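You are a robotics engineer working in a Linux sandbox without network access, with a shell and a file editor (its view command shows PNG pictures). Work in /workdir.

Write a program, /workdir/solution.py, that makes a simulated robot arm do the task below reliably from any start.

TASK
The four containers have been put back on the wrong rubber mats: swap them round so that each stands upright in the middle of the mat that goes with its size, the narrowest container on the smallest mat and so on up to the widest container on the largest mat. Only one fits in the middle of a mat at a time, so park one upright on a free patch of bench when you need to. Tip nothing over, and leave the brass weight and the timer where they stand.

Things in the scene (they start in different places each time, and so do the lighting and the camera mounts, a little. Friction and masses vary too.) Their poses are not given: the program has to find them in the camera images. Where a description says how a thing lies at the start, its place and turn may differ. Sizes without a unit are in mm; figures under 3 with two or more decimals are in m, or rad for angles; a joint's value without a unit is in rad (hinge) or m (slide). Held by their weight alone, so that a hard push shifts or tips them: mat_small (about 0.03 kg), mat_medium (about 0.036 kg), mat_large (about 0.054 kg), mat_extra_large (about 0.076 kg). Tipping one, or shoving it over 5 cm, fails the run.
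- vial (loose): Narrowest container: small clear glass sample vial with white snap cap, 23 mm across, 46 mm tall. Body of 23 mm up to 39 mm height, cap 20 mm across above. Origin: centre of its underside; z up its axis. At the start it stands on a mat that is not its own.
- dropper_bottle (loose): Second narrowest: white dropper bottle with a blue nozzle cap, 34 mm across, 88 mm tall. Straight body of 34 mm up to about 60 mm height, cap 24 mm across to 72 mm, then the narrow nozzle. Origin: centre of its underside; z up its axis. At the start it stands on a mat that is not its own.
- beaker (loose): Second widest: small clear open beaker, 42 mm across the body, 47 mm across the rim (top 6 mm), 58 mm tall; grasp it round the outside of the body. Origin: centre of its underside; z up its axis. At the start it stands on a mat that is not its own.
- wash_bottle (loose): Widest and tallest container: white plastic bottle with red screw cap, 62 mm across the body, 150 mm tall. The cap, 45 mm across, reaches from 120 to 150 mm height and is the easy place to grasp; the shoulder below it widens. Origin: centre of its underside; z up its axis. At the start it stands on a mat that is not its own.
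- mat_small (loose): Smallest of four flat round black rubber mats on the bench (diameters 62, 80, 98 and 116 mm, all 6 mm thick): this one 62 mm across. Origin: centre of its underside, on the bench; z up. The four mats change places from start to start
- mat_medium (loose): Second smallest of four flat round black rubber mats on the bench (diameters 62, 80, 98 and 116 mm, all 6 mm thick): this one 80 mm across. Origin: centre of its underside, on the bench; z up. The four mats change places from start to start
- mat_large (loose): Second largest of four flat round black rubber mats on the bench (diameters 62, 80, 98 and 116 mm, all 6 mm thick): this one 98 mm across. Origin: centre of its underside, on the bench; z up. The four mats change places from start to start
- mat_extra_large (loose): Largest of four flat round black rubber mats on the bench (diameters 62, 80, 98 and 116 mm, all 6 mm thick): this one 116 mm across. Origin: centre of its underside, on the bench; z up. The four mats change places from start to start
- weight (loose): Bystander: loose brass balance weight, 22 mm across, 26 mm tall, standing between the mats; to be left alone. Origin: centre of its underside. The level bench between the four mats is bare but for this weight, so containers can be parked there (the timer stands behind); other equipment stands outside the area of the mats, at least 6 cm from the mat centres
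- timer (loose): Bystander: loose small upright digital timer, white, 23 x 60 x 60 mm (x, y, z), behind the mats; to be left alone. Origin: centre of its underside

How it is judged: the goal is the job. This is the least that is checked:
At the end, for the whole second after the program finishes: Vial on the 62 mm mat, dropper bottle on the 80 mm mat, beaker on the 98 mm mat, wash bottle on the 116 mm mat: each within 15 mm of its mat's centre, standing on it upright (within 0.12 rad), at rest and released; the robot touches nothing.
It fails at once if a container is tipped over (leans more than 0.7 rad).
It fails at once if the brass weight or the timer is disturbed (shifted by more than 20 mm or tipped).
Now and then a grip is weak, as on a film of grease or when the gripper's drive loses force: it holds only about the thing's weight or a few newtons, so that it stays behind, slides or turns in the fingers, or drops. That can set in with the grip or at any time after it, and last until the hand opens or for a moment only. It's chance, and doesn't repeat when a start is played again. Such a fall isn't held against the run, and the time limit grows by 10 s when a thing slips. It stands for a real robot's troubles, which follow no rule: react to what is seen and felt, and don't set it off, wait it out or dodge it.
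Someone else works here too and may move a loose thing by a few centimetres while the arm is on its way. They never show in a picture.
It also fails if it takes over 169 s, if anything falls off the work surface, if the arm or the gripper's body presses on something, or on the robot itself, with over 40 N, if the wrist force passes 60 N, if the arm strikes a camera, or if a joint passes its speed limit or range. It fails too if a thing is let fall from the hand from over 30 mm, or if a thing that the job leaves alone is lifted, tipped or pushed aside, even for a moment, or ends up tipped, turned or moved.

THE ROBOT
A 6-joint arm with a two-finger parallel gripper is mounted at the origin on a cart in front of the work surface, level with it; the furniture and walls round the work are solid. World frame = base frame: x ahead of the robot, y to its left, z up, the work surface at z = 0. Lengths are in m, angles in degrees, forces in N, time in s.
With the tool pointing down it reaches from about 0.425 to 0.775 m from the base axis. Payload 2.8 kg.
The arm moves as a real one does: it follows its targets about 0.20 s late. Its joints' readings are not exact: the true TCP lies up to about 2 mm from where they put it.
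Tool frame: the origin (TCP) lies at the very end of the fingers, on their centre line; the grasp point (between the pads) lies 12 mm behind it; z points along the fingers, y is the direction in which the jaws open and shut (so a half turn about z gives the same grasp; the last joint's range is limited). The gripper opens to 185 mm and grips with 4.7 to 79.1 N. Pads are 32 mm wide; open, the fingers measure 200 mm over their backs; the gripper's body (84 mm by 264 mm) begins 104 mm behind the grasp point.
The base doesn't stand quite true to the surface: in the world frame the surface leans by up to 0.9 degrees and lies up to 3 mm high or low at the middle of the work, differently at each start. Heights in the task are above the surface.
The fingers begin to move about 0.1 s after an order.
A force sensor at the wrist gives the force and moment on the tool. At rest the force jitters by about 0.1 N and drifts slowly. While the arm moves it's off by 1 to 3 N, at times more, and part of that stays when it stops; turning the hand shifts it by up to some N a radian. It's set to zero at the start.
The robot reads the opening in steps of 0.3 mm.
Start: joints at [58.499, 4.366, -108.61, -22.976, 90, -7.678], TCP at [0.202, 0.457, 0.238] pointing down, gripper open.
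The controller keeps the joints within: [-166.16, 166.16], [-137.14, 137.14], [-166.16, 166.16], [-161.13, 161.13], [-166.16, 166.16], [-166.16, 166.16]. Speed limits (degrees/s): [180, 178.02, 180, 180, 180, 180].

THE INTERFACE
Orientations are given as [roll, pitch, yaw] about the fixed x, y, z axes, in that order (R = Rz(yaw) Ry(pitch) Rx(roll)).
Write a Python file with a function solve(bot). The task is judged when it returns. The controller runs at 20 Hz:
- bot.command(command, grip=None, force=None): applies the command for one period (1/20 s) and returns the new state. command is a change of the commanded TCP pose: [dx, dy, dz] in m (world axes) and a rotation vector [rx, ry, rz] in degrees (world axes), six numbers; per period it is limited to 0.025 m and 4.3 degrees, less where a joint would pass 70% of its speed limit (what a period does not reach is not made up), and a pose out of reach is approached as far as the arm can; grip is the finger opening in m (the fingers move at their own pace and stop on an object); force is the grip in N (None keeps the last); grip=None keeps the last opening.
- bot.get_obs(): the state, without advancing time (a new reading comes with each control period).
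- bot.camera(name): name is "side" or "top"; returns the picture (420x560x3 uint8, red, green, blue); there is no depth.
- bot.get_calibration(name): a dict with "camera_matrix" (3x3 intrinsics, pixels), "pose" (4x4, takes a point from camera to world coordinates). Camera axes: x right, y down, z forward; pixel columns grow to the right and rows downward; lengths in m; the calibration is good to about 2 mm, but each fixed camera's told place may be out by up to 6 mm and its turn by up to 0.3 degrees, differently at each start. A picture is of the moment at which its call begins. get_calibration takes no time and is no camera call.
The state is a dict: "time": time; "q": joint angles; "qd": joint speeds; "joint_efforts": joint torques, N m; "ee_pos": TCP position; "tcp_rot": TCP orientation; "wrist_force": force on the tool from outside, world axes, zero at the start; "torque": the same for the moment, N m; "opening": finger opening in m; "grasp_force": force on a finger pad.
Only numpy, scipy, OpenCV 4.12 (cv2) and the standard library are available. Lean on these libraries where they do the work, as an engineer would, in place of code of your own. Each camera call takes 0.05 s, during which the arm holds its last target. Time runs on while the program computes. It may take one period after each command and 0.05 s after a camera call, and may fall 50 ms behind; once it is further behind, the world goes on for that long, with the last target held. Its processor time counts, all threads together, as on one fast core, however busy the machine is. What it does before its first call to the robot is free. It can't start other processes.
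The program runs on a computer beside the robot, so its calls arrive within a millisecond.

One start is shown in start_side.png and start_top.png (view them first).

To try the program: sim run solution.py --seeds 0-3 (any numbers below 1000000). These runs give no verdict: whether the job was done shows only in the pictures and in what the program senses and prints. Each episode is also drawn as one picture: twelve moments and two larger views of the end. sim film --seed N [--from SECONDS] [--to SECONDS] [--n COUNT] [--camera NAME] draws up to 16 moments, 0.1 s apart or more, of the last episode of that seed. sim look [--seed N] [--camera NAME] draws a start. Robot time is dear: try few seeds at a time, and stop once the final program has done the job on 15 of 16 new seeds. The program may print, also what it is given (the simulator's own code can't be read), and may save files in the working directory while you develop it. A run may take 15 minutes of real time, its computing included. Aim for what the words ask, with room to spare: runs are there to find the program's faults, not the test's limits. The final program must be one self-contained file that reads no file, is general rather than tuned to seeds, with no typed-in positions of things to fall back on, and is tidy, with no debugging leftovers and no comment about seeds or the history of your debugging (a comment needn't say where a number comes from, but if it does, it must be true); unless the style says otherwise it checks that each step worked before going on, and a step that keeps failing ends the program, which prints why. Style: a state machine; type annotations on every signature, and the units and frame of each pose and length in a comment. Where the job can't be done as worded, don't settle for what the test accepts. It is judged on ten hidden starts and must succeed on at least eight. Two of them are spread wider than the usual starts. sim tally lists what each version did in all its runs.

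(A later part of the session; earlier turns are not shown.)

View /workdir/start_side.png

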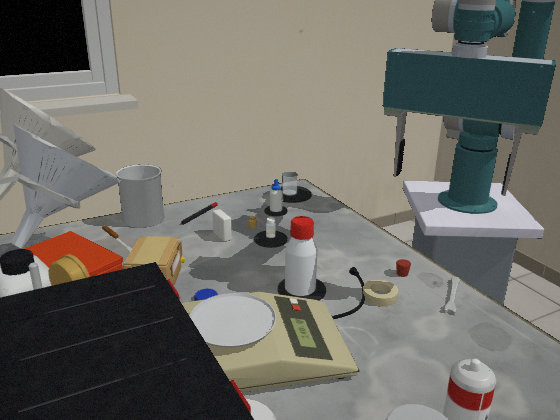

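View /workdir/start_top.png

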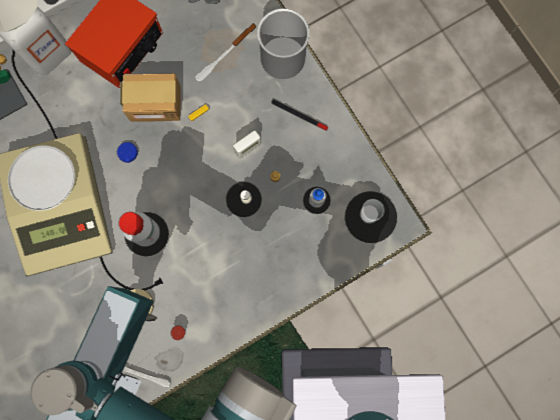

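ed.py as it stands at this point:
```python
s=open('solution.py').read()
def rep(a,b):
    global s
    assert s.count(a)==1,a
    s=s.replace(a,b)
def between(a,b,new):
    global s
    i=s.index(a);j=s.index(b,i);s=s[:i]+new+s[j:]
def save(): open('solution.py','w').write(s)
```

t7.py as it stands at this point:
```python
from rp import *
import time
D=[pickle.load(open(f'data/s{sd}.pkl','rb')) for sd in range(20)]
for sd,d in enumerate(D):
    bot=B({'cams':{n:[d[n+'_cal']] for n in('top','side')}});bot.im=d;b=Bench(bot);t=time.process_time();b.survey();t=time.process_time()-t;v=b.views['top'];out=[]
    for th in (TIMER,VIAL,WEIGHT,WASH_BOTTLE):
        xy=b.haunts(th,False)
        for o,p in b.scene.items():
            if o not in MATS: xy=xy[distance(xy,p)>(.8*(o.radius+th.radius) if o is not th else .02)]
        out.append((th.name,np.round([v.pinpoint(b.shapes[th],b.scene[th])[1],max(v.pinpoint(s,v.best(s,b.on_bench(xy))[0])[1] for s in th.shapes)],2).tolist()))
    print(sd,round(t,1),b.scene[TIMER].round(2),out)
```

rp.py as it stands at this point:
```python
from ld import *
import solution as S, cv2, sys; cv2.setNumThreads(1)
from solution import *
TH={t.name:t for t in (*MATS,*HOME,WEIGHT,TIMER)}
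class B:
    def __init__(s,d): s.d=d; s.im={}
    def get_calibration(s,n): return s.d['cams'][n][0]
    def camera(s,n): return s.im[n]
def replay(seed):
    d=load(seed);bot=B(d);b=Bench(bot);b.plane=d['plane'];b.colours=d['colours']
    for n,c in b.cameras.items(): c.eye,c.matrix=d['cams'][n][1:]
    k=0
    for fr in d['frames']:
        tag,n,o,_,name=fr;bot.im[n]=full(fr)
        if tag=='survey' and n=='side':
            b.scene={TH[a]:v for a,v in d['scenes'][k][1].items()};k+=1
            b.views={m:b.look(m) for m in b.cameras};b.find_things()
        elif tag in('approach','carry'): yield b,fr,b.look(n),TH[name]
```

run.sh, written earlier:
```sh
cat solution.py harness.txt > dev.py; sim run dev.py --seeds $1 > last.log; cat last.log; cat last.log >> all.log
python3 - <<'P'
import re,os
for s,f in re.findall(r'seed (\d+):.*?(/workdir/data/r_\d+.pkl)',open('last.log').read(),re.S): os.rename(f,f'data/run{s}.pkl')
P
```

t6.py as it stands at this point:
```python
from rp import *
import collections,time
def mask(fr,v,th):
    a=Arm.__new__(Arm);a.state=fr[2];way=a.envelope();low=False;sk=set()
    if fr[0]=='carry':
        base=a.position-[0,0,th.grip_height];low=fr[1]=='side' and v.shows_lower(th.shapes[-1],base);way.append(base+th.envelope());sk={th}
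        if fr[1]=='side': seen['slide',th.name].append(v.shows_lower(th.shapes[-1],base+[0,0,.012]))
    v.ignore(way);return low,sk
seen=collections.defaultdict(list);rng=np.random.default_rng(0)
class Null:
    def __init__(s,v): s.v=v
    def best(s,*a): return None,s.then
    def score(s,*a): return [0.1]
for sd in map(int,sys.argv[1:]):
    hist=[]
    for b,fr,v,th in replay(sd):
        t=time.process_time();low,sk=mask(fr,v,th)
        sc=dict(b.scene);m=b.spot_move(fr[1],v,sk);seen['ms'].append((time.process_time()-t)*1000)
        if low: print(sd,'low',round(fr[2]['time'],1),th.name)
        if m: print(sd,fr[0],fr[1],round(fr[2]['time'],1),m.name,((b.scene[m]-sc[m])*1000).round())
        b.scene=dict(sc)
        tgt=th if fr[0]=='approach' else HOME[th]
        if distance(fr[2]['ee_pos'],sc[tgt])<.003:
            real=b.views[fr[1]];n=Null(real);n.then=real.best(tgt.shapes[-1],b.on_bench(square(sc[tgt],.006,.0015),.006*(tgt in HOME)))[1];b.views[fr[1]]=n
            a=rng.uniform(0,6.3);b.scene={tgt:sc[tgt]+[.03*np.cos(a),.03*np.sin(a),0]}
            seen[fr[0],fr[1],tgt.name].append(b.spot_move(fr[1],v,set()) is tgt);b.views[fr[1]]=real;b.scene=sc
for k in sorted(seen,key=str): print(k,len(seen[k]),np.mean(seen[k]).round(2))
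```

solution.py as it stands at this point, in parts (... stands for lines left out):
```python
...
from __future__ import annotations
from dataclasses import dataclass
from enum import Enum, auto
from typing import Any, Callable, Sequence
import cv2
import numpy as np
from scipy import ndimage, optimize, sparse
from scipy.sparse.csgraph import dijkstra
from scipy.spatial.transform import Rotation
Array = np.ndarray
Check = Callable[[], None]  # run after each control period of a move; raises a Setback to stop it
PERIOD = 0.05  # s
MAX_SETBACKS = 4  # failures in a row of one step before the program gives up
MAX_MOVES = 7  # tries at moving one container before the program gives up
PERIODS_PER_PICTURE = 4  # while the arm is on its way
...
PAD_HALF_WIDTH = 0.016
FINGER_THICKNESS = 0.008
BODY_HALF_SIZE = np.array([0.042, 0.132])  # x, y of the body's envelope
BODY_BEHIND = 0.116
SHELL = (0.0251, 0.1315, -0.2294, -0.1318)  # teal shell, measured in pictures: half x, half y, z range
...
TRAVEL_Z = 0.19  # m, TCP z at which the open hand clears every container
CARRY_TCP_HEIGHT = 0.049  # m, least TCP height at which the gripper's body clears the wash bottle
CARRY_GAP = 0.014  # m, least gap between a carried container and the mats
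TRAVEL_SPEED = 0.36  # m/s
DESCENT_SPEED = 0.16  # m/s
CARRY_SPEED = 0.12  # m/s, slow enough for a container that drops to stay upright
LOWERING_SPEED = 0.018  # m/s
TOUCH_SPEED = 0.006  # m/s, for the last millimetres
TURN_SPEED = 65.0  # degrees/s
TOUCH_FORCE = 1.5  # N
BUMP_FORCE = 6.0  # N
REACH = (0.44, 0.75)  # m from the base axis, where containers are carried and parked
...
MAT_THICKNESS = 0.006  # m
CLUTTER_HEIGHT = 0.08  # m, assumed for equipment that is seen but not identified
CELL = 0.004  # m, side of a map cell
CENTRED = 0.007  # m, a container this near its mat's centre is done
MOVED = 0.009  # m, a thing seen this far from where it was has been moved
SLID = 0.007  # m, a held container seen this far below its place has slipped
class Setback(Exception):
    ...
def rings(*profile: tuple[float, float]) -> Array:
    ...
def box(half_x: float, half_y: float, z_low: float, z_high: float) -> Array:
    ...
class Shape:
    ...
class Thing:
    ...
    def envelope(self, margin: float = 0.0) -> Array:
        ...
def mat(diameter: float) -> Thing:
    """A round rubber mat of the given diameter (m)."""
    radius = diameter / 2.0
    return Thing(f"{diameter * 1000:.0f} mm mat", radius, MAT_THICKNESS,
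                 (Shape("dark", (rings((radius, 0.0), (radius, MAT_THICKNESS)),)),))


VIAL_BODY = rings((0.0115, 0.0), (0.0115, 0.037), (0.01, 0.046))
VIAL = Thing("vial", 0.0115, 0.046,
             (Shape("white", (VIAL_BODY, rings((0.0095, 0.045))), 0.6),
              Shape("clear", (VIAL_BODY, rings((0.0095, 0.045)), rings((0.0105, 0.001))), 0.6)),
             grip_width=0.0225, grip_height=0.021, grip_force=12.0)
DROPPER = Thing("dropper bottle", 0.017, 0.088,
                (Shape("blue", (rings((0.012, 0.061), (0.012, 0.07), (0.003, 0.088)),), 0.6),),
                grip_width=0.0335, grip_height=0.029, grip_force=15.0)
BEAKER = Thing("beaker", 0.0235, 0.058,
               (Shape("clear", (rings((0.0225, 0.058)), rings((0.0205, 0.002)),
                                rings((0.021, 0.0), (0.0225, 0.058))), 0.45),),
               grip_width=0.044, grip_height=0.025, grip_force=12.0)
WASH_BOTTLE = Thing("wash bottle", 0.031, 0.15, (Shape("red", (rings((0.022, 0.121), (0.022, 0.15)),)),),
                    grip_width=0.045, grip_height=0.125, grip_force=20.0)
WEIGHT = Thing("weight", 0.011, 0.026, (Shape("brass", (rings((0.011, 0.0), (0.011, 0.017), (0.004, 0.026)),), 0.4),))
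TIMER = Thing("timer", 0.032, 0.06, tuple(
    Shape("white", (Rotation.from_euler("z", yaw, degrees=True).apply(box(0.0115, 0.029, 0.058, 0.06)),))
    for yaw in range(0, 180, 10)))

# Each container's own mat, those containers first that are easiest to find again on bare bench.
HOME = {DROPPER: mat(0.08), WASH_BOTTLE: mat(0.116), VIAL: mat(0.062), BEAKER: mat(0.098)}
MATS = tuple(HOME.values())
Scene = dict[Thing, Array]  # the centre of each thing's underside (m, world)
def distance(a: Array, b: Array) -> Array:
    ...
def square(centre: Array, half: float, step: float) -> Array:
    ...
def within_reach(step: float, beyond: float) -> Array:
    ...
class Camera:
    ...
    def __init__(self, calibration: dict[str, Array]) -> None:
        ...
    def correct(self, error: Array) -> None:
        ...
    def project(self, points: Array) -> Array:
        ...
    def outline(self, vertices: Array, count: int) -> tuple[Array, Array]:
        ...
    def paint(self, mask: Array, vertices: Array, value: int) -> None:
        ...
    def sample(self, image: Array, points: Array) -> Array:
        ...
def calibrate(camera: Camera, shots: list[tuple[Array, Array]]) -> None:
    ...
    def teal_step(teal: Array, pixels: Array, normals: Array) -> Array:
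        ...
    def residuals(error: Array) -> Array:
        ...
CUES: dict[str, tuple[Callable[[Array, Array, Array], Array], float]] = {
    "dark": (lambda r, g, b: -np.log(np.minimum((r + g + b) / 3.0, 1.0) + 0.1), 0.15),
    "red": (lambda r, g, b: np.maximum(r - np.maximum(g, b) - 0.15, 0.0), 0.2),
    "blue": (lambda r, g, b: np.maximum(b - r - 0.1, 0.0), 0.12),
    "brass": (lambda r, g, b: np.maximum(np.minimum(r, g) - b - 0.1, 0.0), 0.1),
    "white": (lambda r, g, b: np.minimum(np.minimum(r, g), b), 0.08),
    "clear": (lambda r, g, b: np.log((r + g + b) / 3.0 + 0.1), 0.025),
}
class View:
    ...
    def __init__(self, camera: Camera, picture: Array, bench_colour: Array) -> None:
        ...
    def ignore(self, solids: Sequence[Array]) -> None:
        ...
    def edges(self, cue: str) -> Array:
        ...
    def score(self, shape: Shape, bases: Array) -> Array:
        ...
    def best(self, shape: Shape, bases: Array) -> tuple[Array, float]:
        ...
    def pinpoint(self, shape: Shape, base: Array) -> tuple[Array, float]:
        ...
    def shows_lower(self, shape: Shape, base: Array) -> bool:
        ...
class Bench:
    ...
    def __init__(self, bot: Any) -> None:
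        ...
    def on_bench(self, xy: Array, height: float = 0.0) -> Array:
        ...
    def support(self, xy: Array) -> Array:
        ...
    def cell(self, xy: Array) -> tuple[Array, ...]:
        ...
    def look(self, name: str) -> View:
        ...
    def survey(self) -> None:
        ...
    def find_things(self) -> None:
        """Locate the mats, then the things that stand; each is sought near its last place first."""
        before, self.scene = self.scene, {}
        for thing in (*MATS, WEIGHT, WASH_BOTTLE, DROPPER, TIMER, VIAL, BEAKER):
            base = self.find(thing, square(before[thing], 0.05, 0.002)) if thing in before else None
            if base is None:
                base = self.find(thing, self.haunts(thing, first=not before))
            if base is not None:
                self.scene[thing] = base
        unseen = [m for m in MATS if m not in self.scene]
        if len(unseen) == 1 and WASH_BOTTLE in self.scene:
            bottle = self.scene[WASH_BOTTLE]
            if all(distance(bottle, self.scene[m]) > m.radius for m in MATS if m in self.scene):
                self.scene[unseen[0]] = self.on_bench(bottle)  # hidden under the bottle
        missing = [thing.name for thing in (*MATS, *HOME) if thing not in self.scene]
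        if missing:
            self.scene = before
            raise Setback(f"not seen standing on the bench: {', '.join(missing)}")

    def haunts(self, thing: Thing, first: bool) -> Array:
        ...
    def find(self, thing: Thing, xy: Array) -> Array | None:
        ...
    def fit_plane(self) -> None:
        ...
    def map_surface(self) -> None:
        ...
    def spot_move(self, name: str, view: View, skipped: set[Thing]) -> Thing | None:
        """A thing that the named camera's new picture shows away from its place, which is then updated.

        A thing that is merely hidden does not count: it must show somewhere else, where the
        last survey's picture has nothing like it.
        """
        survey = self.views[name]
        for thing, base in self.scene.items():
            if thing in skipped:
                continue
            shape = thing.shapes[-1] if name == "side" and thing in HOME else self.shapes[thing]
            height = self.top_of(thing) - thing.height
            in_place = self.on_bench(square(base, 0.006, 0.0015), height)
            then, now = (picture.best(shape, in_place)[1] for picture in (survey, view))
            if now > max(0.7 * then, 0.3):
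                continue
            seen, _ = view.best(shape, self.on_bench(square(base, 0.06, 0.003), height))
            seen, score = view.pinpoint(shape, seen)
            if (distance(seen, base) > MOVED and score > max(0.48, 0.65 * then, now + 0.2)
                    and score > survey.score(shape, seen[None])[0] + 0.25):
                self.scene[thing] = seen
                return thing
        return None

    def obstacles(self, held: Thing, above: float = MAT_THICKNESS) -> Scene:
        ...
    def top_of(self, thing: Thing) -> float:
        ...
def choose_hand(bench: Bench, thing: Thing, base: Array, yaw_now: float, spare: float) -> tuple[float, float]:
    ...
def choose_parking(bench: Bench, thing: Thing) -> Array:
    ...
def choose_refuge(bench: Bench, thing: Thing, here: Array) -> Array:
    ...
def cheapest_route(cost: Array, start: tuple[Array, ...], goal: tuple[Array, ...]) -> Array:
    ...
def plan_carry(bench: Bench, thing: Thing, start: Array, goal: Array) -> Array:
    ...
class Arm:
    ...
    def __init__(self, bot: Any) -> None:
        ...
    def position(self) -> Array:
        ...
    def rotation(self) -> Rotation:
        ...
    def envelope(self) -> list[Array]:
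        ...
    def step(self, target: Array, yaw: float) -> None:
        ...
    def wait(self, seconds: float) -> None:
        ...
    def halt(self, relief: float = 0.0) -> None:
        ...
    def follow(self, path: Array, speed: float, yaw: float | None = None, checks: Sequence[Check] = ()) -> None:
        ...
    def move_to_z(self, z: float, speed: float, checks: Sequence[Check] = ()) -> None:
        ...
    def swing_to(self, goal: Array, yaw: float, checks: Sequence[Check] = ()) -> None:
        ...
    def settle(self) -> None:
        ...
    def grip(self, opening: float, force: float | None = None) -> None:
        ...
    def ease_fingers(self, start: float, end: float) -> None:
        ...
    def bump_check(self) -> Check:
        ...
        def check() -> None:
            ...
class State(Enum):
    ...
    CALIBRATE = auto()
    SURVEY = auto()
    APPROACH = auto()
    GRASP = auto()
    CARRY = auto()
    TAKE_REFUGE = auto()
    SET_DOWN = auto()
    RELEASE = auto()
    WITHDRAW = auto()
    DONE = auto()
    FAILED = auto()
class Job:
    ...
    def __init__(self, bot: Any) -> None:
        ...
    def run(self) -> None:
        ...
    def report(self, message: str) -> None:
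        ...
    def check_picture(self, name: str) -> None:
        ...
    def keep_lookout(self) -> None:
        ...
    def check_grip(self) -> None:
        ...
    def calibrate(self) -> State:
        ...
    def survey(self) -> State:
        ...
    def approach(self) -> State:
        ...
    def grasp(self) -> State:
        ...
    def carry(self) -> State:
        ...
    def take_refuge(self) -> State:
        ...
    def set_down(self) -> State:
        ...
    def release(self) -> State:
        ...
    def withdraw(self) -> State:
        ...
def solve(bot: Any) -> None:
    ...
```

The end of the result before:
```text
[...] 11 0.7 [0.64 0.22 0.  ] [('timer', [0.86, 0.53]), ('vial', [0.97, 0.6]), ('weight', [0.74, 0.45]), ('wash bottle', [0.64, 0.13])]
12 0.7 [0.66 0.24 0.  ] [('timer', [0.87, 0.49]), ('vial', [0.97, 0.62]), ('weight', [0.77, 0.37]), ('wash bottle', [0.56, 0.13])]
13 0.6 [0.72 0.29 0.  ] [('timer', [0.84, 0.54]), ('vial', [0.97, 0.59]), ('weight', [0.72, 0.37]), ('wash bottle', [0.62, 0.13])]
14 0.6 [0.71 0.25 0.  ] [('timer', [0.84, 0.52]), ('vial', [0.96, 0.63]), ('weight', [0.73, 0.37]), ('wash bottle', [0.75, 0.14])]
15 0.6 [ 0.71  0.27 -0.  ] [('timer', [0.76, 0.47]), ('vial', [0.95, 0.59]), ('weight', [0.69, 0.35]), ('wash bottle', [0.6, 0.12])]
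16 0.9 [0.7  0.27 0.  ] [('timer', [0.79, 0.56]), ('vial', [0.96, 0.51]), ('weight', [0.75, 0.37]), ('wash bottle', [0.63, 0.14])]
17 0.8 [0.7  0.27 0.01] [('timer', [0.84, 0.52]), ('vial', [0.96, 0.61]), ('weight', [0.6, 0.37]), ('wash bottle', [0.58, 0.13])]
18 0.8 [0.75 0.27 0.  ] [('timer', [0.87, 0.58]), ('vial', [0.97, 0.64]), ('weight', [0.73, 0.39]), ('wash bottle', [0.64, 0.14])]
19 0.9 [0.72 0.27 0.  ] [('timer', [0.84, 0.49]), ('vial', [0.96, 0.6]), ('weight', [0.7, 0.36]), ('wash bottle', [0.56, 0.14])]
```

```bash
cd /workdir; python3 - <<'E'
from ed import *
rep("score > survey.score(shape, seen[None])[0] + 0.25","score > survey.pinpoint(shape, seen)[1] + 0.2")
rep("rings((0.0105, 0.001))), 0.6))","rings((0.0105, 0.001))), 0.68))")
rep("(0.004, 0.026)),), 0.4),))","(0.004, 0.026)),)),))")
rep('''Shape("red", (rings((0.022, 0.121), (0.022, 0.15)),)),)''','''Shape("red", (rings((0.021, 0.12), (0.021, 0.15)),), 0.4),)''')
rep('''            if base is not None:
                self.scene[thing] = base
''','''            if base is None and thing in (WEIGHT, TIMER):
                base = before.get(thing)  # out of sight for now, but still to be kept clear of
            if base is not None:
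                self.scene[thing] = base
''')
save()
E
OMP_NUM_THREADS=1 python3 t7.py | cut -c60- | head -8; OMP_NUM_THREADS=1 python3 t6.py 4 6 | head -8; time bash run.sh 7-12
```

```text
, [0.97, 0.61]), ('weight', [0.77, 0.39]), ('wash bottle', [0.78, 0.15])]
0.97, 0.61]), ('weight', [0.78, 0.37]), ('wash bottle', [0.74, 0.14])]
, [0.97, 0.64]), ('weight', [0.75, 0.21]), ('wash bottle', [0.84, 0.15])]
0.97, 0.63]), ('weight', [0.73, 0.37]), ('wash bottle', [0.86, 0.14])]
0.96, 0.63]), ('weight', [0.75, 0.4]), ('wash bottle', [0.86, 0.15])]
, [0.96, 0.62]), ('weight', [0.75, 0.37]), ('wash bottle', [0.74, 0.15])]
0.95, 0.61]), ('weight', [0.68, 0.38]), ('wash bottle', [0.65, 0.13])]
.97, 0.62]), ('weight', [0.76, 0.38]), ('wash bottle', [0.78, 0.14])]
seed 7: ran (89.63 s, 0.68 s of it while the program computed)
  peaks (forces smoothed over 0.04 s; joint_speed as a share of its limit): {'wrist_N': 13.55, 'joint_speed': 0.39}
  printed:
       6.3 s  parking the dropper bottle
          touch -0.4
      21.7 s  moving the wash bottle to the 116 mm mat
          changed dropper bottle [ -35. -272.   -9.] goal err [-0.7 -0.1  0. ]
          touch 1.5
      38.9 s  moving the beaker to the 98 mm mat
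          changed wash bottle [  1. 419.   4.] goal err [ 0.5 -0.1 -0. ]
          touch 0.8
      57.5 s  moving the vial to the 62 mm mat
          changed beaker [ 122. -274.   -3.] goal err [1.4 0.9 0. ]
          touch -0.5
      74.0 s  moving the dropper bottle to the 80 mm mat
          changed vial [-188.  140.    2.] goal err [-0.8 -0.5  0. ]
          touch 1.6
      88.2 s  done: every container stands in the middle of its own mat
          changed dropper bottle [135.   0.   6.] goal err [ 0.5 -0.1  0. ]
    final mm [0.5, 0.8, 0.9, 1.7] plane [-0.0006  0.01   -0.0014]
    /workdir/data/r_1799217448029610245.pkl
seed 8: ran (137.8 s, 0.9 s of it while the program computed)
  peaks (forces smoothed over 0.04 s; joint_speed as a share of its limit): {'wrist_N': 21.38, 'joint_speed': 0.44}
  printed:
       6.3 s  parking the dropper bottle
          touch 0.5
      20.4 s  moving the vial to the 62 mm mat
          changed dropper bottle [ 75. -30.  -6.] goal err [-0.   0.4  0. ]
      28.5 s  CARRY: the grip on the vial is weak
          touch 2.4
      34.8 s  moving the vial to the 62 mm mat
          changed vial [-17.  18.   0.] goal err [146.1   0.3  -0.3]
      43.6 s  CARRY: the 62 mm mat has been moved
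          touch 8.0
      48.9 s  moving the dropper bottle to the 80 mm mat
          changed vial [-88.  36.  -6.] goal err [58.4 35.9 -6.1]
          touch 0.3
      63.3 s  moving the vial to the 62 mm mat
          changed dropper bottle [92. 11.  6.] goal err [-0.4 -0.1  0. ]
      69.8 s  CARRY: the 62 mm mat has been moved
          touch 0.8
      75.7 s  moving the vial to the 62 mm mat
          touch 1.0
      89.6 s  parking the wash bottle
          changed vial [-60. -37.   6.] goal err [-0. -0. -0.]
          touch 0.2
     102.9 s  moving the beaker to the 98 mm mat
          changed wash bottle [111. 106.  -6.] goal err [-0.   0.2  0. ]
          touch 0.3
     119.2 s  moving the wash bottle to the 116 mm mat
          changed beaker [-64. 261.   0.] goal err [ 2.  -0.4 -0. ]
          touch 7.9
     136.4 s  done: every container stands in the middle of its own mat
          changed wash bottle [ -62. -362.    6.] goal err [ 0.7 -0.1 -0. ]
    final mm [0.4, 0.2, 0.5, 2.0] plane [-0.0019  0.0005 -0.0001]
    /workdir/data/r_1799217763849316507.pkl
seed 9: ran (82.55 s, 0.8 s of it while the program computed)
  peaks (forces smoothed over 0.04 s; joint_speed as a share of its limit): {'wrist_N': 11.56, 'joint_speed': 0.39}
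  printed:
       6.5 s  parking the dropper bottle
          touch -0.5
      21.3 s  moving the vial to the 62 mm mat
          changed dropper bottle [ 13. 119.  -6.] goal err [-0.7 -0.2  0. ]
          touch 2.1
      37.4 s  moving the beaker to the 98 mm mat
          changed vial [ -54. -258.    1.] goal err [ 0.5 -0.5  0. ]
          touch -0.5
      51.4 s  moving the wash bottle to the 116 mm mat
          changed beaker [159.  -3.  -1.] goal err [-1.7  2.4  0. ]
          touch 1.4
      66.5 s  moving the dropper bottle to the 80 mm mat
          changed wash bottle [-250.  209.    1.] goal err [ 0.5 -0.1 -0. ]
          touch -0.2
      81.2 s  done: every container stands in the middle of its own mat
          changed dropper bottle [108. -78.   6.] goal err [ 0.  -0.6 -0. ]
    final mm [0.6, 0.5, 0.7, 2.7] plane [-0.0044 -0.0015  0.0004]
    /workdir/data/r_1799217556789634933.pkl
seed 10: ran (84.28 s, 0.78 s of it while the program computed)
  peaks (forces smoothed over 0.04 s; joint_speed as a share of its limit): {'wrist_N': 12.77, 'joint_speed': 0.38}
  printed:
       6.5 s  parking the dropper bottle
          touch 0.4
      22.2 s  moving the vial to the 62 mm mat
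          changed dropper bottle [-169.  131.   -3.] goal err [0.5 0.3 0. ]
          touch 0.6
      38.4 s  moving the beaker to the 98 mm mat
          changed vial [176.  51.  -2.] goal err [ 0.9 -0.  -0. ]
          touch 1.1
      56.1 s  moving the wash bottle to the 116 mm mat
          changed beaker [-128. -398.   -1.] goal err [-0.6 -0.1 -0. ]
          touch 0.8
      69.4 s  moving the dropper bottle to the 80 mm mat
          changed wash bottle [199. 130.  -1.] goal err [-0.2 -0.4 -0. ]
          touch 0.4
      82.9 s  done: every container stands in the middle of its own mat
          changed dropper bottle [-88.  99.   8.] goal err [ 0.4 -0.7 -0. ]
    final mm [0.8, 0.8, 0.9, 0.6] plane [-0.0119  0.0068  0.006 ]
    /workdir/data/r_1799217364336209177.pkl
seed 11: ran (97.42 s, 0.82 s of it while the program computed)
  peaks (forces smoothed over 0.04 s; joint_speed as a share of its limit): {'wrist_N': 15.56, 'joint_speed': 0.37}
  printed:
       6.4 s  parking the dropper bottle
          touch 0.5
      20.2 s  moving the wash bottle to the 116 mm mat
          changed dropper bottle [   1. -146.   -5.] goal err [0.6 0.  0. ]
          touch 1.2
      36.0 s  moving the beaker to the 98 mm mat
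          changed wash bottle [-105.  319.   -3.] goal err [-0.1 -0.1 -0. ]
          touch 0.2
      52.0 s  moving the vial to the 62 mm mat
          changed beaker [ 233. -189.    3.] goal err [ 1.3  2.3 -0. ]
      58.9 s  CARRY: the grip on the vial is weak
          touch 0.9
      64.3 s  moving the vial to the 62 mm mat
          touch 1.1
      80.7 s  moving the dropper bottle to the 80 mm mat
          changed vial [-133.  274.   -3.] goal err [ 0.4 -0.2  0. ]
          touch 0.4
      96.0 s  done: every container stands in the middle of its own mat
          changed dropper bottle [   2. -248.    8.] goal err [ 1.  -0.1 -0. ]
    final mm [0.8, 1.3, 0.5, 2.7] plane [ 0.0054 -0.0065 -0.0062]
    /workdir/data/r_1799217721695085120.pkl
seed 12: ran (80.37 s, 0.62 s of it while the program computed)
  peaks (forces smoothed over 0.04 s; joint_speed as a share of its limit): {'wrist_N': 14.46, 'joint_speed': 0.39}
  printed:
       6.3 s  parking the dropper bottle
          touch 0.8
      19.7 s  moving the vial to the 62 mm mat
          changed dropper bottle [  72. -115.   -5.] goal err [ 0.   0.5 -0. ]
          touch 0.0
      35.4 s  moving the beaker to the 98 mm mat
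          changed vial [-264.  -41.   -2.] goal err [ 0.1 -0.4  0. ]
          touch 0.8
      49.9 s  moving the wash bottle to the 116 mm mat
          changed beaker [ 25. 152.  -1.] goal err [1.2 0.3 0. ]
          touch 1.1
      63.9 s  moving the dropper bottle to the 80 mm mat
          changed wash bottle [ 51. 190.  -1.] goal err [ 0.3 -0.2 -0. ]
          touch 0.7
      79.0 s  done: every container stands in the middle of its own mat
          changed dropper bottle [ 106. -171.    8.] goal err [ 0.8  0.4 -0. ]
    final mm [0.9, 0.8, 0.4, 0.7] plane [ 0.0072 -0.0084 -0.0022]
    /workdir/data/r_1799217641909275837.pkl
seed 7 drawn, picture: /workdir/pics/film_41_7.png
seed 8 drawn, picture: /workdir/pics/film_41_8.png
seed 9 drawn, picture: /workdir/pics/film_41_9.png
seed 10 drawn, picture: /workdir/pics/film_41_10.png
seed 11 drawn, picture: /workdir/pics/film_41_11.png
seed 12 drawn, picture: /workdir/pics/film_41_12.png
6 run
Traceback (most recent call last):
  File "/workdir/t6.py", line 26, in <module>
    seen[fr[0],fr[1],tgt.name].append(b.spot_move(fr[1],v,set()) is tgt);b.views[fr[1]]=real;b.scene=sc
                                      ~~~~~~~~~~~^^^^^^^^^^^^^^^
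  File "/workdir/solution.py", line 464, in spot_move
    and score > survey.pinpoint(shape, seen)[1] + 0.2):
                ^^^^^^^^^^^^^^^
AttributeError: 'Null' object has no attribute 'pinpoint'

real	10m52.467s
user	0m0.084s
sys	0m0.011s
```

```bash
cd /workdir; sed -i 's/    def score(s,\*a): return \[0.1\]/    def pinpoint(s,*a): return None,0.1/' t6.py; cat > t9.py <<'E'
from rp import *
for sd in range(7,13):
    d=load(sd);bot=B(d);b=Bench(bot);b.plane=d['plane'];b.colours=d['colours']
    for n,c in b.cameras.items(): c.eye,c.matrix=d['cams'][n][1:]
    bot.im={f[1]:full(f) for f in d['frames'][:2]};b.scene={TH[a]:v for a,v in d['scenes'][0][1].items()};s0=dict(b.scene);b.survey();print(len(d['frames']),[round(float(distance(s0[k],b.scene[k]))*1000) for k in s0])
ims=[]
for b,fr,v,th in replay(8):
    a=Arm.__new__(Arm);a.state=fr[2];way=a.envelope();sk=set()
    if fr[0]=='carry':
        base=a.position-[0,0,th.grip_height];way.append(base+th.envelope());sk={th}
        if fr[1]=='side' and (fr[2]['time']>119 or 35<fr[2]['time']<44):
            p,s=v.best(th.shapes[-1],base+np.array([(x,0,-z) for x in np.arange(-.008,.008,.001) for z in np.arange(-.005,.03,.001)]));print(round(fr[2]['time'],1),((p-base)*1000).round(),round(s,2),round(fr[2]['grasp_force'],1),fr[2]['opening'])
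    v.ignore(way);sc=dict(b.scene);m=b.spot_move(fr[1],v,sk)
    if m:
        cam=v.camera;q=m.shapes[-1];print(fr[0],fr[1],round(fr[2]['time'],1),m.name,((b.scene[m]-sc[m])*1000).round(),v.best(q,b.scene[m][None])[1],v.pinpoint(q,sc[m])[1],b.views[fr[1]].pinpoint(q,sc[m])[1])
        u=cam.project(sc[m]+[0,0,.03]).astype(int)-45;im=cv2.resize(full(fr)[u[1]:u[1]+90,u[0]:u[0]+90,::-1],None,fx=6,fy=6,interpolation=cv2.INTER_CUBIC)
        for c,col in((sc[m],(0,255,0)),(b.scene[m],(0,0,255))):
            for p in cam.project(cam.outline(q.solids[0]+c,20)[0]): cv2.circle(im,tuple(((p-u+.5)*6-.5).astype(int)),1,col,-1)
        ims.append(im)
    b.scene=sc
cv2.imwrite('m.png',np.hstack(ims))
L=load(8)['log'];print([(round(o['time'],1),round(o['grasp_force'],1)) for t,o in L if o['time']>119 and t in('carry','set_down') and o['grasp_force']<19.5]);show(L,43.2,46,2)
E
python3 t9.py
```

View /workdir/m.png

```text
223 [0, 0, 0, 0, 0, 0, 0, 0, 0, 0]
314 [0, 0, 0, 0, 0, 0, 0, 0, 0, 0]
193 [0, 0, 0, 0, 0, 0, 0, 0, 0, 0]
200 [0, 0, 0, 0, 0, 0, 0, 0, 0, 0]
229 [0, 0, 0, 0, 0, 0, 0, 0, 0, 0]
187 [0, 0, 0, 0, 1, 0, 0, 0, 0, 0]
41.0 [-1.  0.  0.] 0.34 12.0 0.022151999999999998
41.3 [-1.  0. -1.] 0.32 12.0 0.022151999999999998
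41.8 [-2.  0.  0.] 0.28 12.0 0.022151999999999998
42.0 [-2.  0.  1.] 0.3 12.0 0.022151999999999998
42.5 [-3.  0.  0.] 0.3 12.0 0.022151999999999998
42.8 [-1.  0.  0.] 0.32 12.0 0.022151999999999998
43.3 [-1.  0.  1.] 0.3 12.0 0.022151999999999998
carry side 43.3 62 mm mat [-56. -30.   0.] 0.4809117615222931 -0.006867159623652697 0.03807299584150314
carry side 69.5 62 mm mat [-58. -28.   0.] 0.48392632603645325 -0.004697734490036964 0.038110267370939255
carry side 82.1 62 mm mat [-56. -28.   0.] 0.48628273606300354 0.0010113106109201908 0.035907015204429626
carry side 82.3 62 mm mat [-56. -29.   0.] 0.48051783442497253 0.0008744050282984972 0.035907015204429626
124.1 [ 0.  0. -1.] 0.55 20.0 0.04524
124.4 [ 0.  0. -1.] 0.54 20.0 0.04524
124.9 [ 0.  0. -1.] 0.54 20.0 0.04524
125.1 [ 0.  0. -1.] 0.53 20.0 0.04524
125.6 [ 0.  0. -1.] 0.54 20.0 0.04524
125.9 [ 0.  0. -1.] 0.54 20.0 0.04524
126.4 [ 0.  0. -1.] 0.54 20.0 0.04524
126.6 [ 0.  0. -1.] 0.55 20.0 0.04524
127.1 [ 0.  0. -8.] 0.55 20.0 0.044927999999999996
127.4 [ 0.  0. -8.] 0.53 20.0 0.044927999999999996
127.9 [ 0.  0. -8.] 0.53 20.0 0.044927999999999996
128.1 [-1.  0. -8.] 0.53 20.0 0.044927999999999996
128.6 [-1.  0. -8.] 0.54 20.0 0.044927999999999996
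128.9 [ 0.  0. -8.] 0.53 20.0 0.044927999999999996
129.4 [-1.  0. -8.] 0.53 20.0 0.044927999999999996
129.6 [-1.  0. -8.] 0.54 20.0 0.044927999999999996
130.1 [-1.  0. -8.] 0.55 20.0 0.044927999999999996
130.4 [-1.  0. -8.] 0.54 20.0 0.044927999999999996
130.9 [-1.  0. -8.] 0.52 20.0 0.044927999999999996
131.1 [-1.  0. -8.] 0.54 20.0 0.044927999999999996
131.6 [ 0.  0. -8.] 0.53 20.0 0.044927999999999996
[(127.0, 18.2)]
carry 43.22 [515.6 191.5  50.1] 22.2 12.0 [-1.4  1.6  0. ] [ 0.02 -0.03 -0.02]
carry 43.37 [502.2 190.   50. ] 22.2 12.0 [-1.6  0.4 -0.8] [-0.02  0.09 -0.01]
carry 43.47 [500.9 189.7  50.6] 22.2 12.0 [-1.9  0.6 -0.8] [ 0.    0.13 -0.02]
carry 43.57 [507.9 191.4  53.4] 22.2 12.0 [-0.1  0.8  0.1] [ 0.01 -0.06 -0.01]
set_down 43.67 [511.3 192.2  53.4] 22.2 12.0 [-0.3  0.5  0.1] [ 0.01 -0.03  0.  ]
set_down 43.77 [511.4 192.3  51.4] 22.2 12.0 [-0.2  0.9  0. ] [-0.01 -0.01 -0.01]
set_down 43.87 [510.4 192.   48.5] 22.2 12.0 [-0.5  0.5  0. ] [-0.01  0.   -0.  ]
set_down 43.97 [510.4 192.   46.4] 22.2 12.0 [-0.8  0.5 -0. ] [ 0.    0.01 -0.02]
set_down 44.07 [511.4 192.3  45.2] 22.2 12.0 [-0.5  0.8  0.1] [-0.02 -0.   -0.02]
set_down 44.17 [512.3 192.5  44. ] 22.2 12.0 [-0.6  0.7  0.1] [ 0.    0.   -0.01]
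set_down 44.27 [513.  192.7  42.7] 22.2 12.0 [-0.6  0.5 -0. ] [-0.    0.   -0.01]
set_down 44.37 [513.6 192.8  41.3] 22.2 12.0 [-0.3  1.1  0.2] [ 0.03 -0.01 -0.02]
set_down 44.47 [513.  192.3  39. ] 22.2 12.0 [-0.7  0.3 -0.2] [-0.01 -0.   -0.01]
set_down 44.57 [512.4 192.1  36.8] 22.2 12.0 [-0.3  0.4 -0.3] [-0.01  0.   -0.02]
set_down 44.67 [512.1 192.   34.8] 22.2 12.0 [-0.2  0.8  0.2] [ 0.    0.   -0.02]
set_down 44.77 [512.  191.9  32.9] 22.2 12.0 [-0.4  0.5  0.4] [-0.    0.   -0.01]
set_down 44.87 [511.9 191.9  31. ] 22.2 12.0 [-0.6  0.4  0.2] [-0.01 -0.   -0.01]
set_down 44.97 [511.8 191.9  29.2] 22.2 12.0 [-0.6  0.4 -0. ] [-0.02 -0.   -0.01]
set_down 45.07 [512.5 192.1  28.1] 22.2 12.0 [-3.2 -1.6 12.2] [0.47 1.1  0.31]
set_down 45.17 [512.8 192.2  28. ] 22.2 12.0 [-3.3 -1.8 12. ] [0.47 1.09 0.3 ]
set_down 45.27 [512.7 192.2  28. ] 22.2 12.0 [-2.8 -1.8 10.8] [0.42 0.96 0.27]
release 45.37 [512.2 192.   27.9] 22.2 12.0 [-2.3 -1.3  8.4] [0.32 0.77 0.21]
release 45.47 [512.  192.   27.9] 26.2 0.0 [-2.3 -1.2  7.9] [0.3  0.69 0.19]
release 45.57 [511.9 191.9  27.9] 31.5 0.0 [-2.  -1.2  7.8] [0.28 0.67 0.18]
release 45.67 [511.9 192.   27.9] 36.8 0.0 [-2.  -1.1  7.7] [0.28 0.66 0.18]
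release 45.77 [511.9 191.9  27.9] 38.4 0.0 [-2.  -1.1  7.8] [0.28 0.66 0.18]
withdraw 45.87 [511.9 191.9  27.9] 38.4 0.0 [-1.9 -1.2  7.3] [0.26 0.61 0.16]
withdraw 45.97 [510.8 191.6  27.9] 38.4 0.0 [-0.3  0.4 -0.2] [ 0.   -0.02 -0.02]
```

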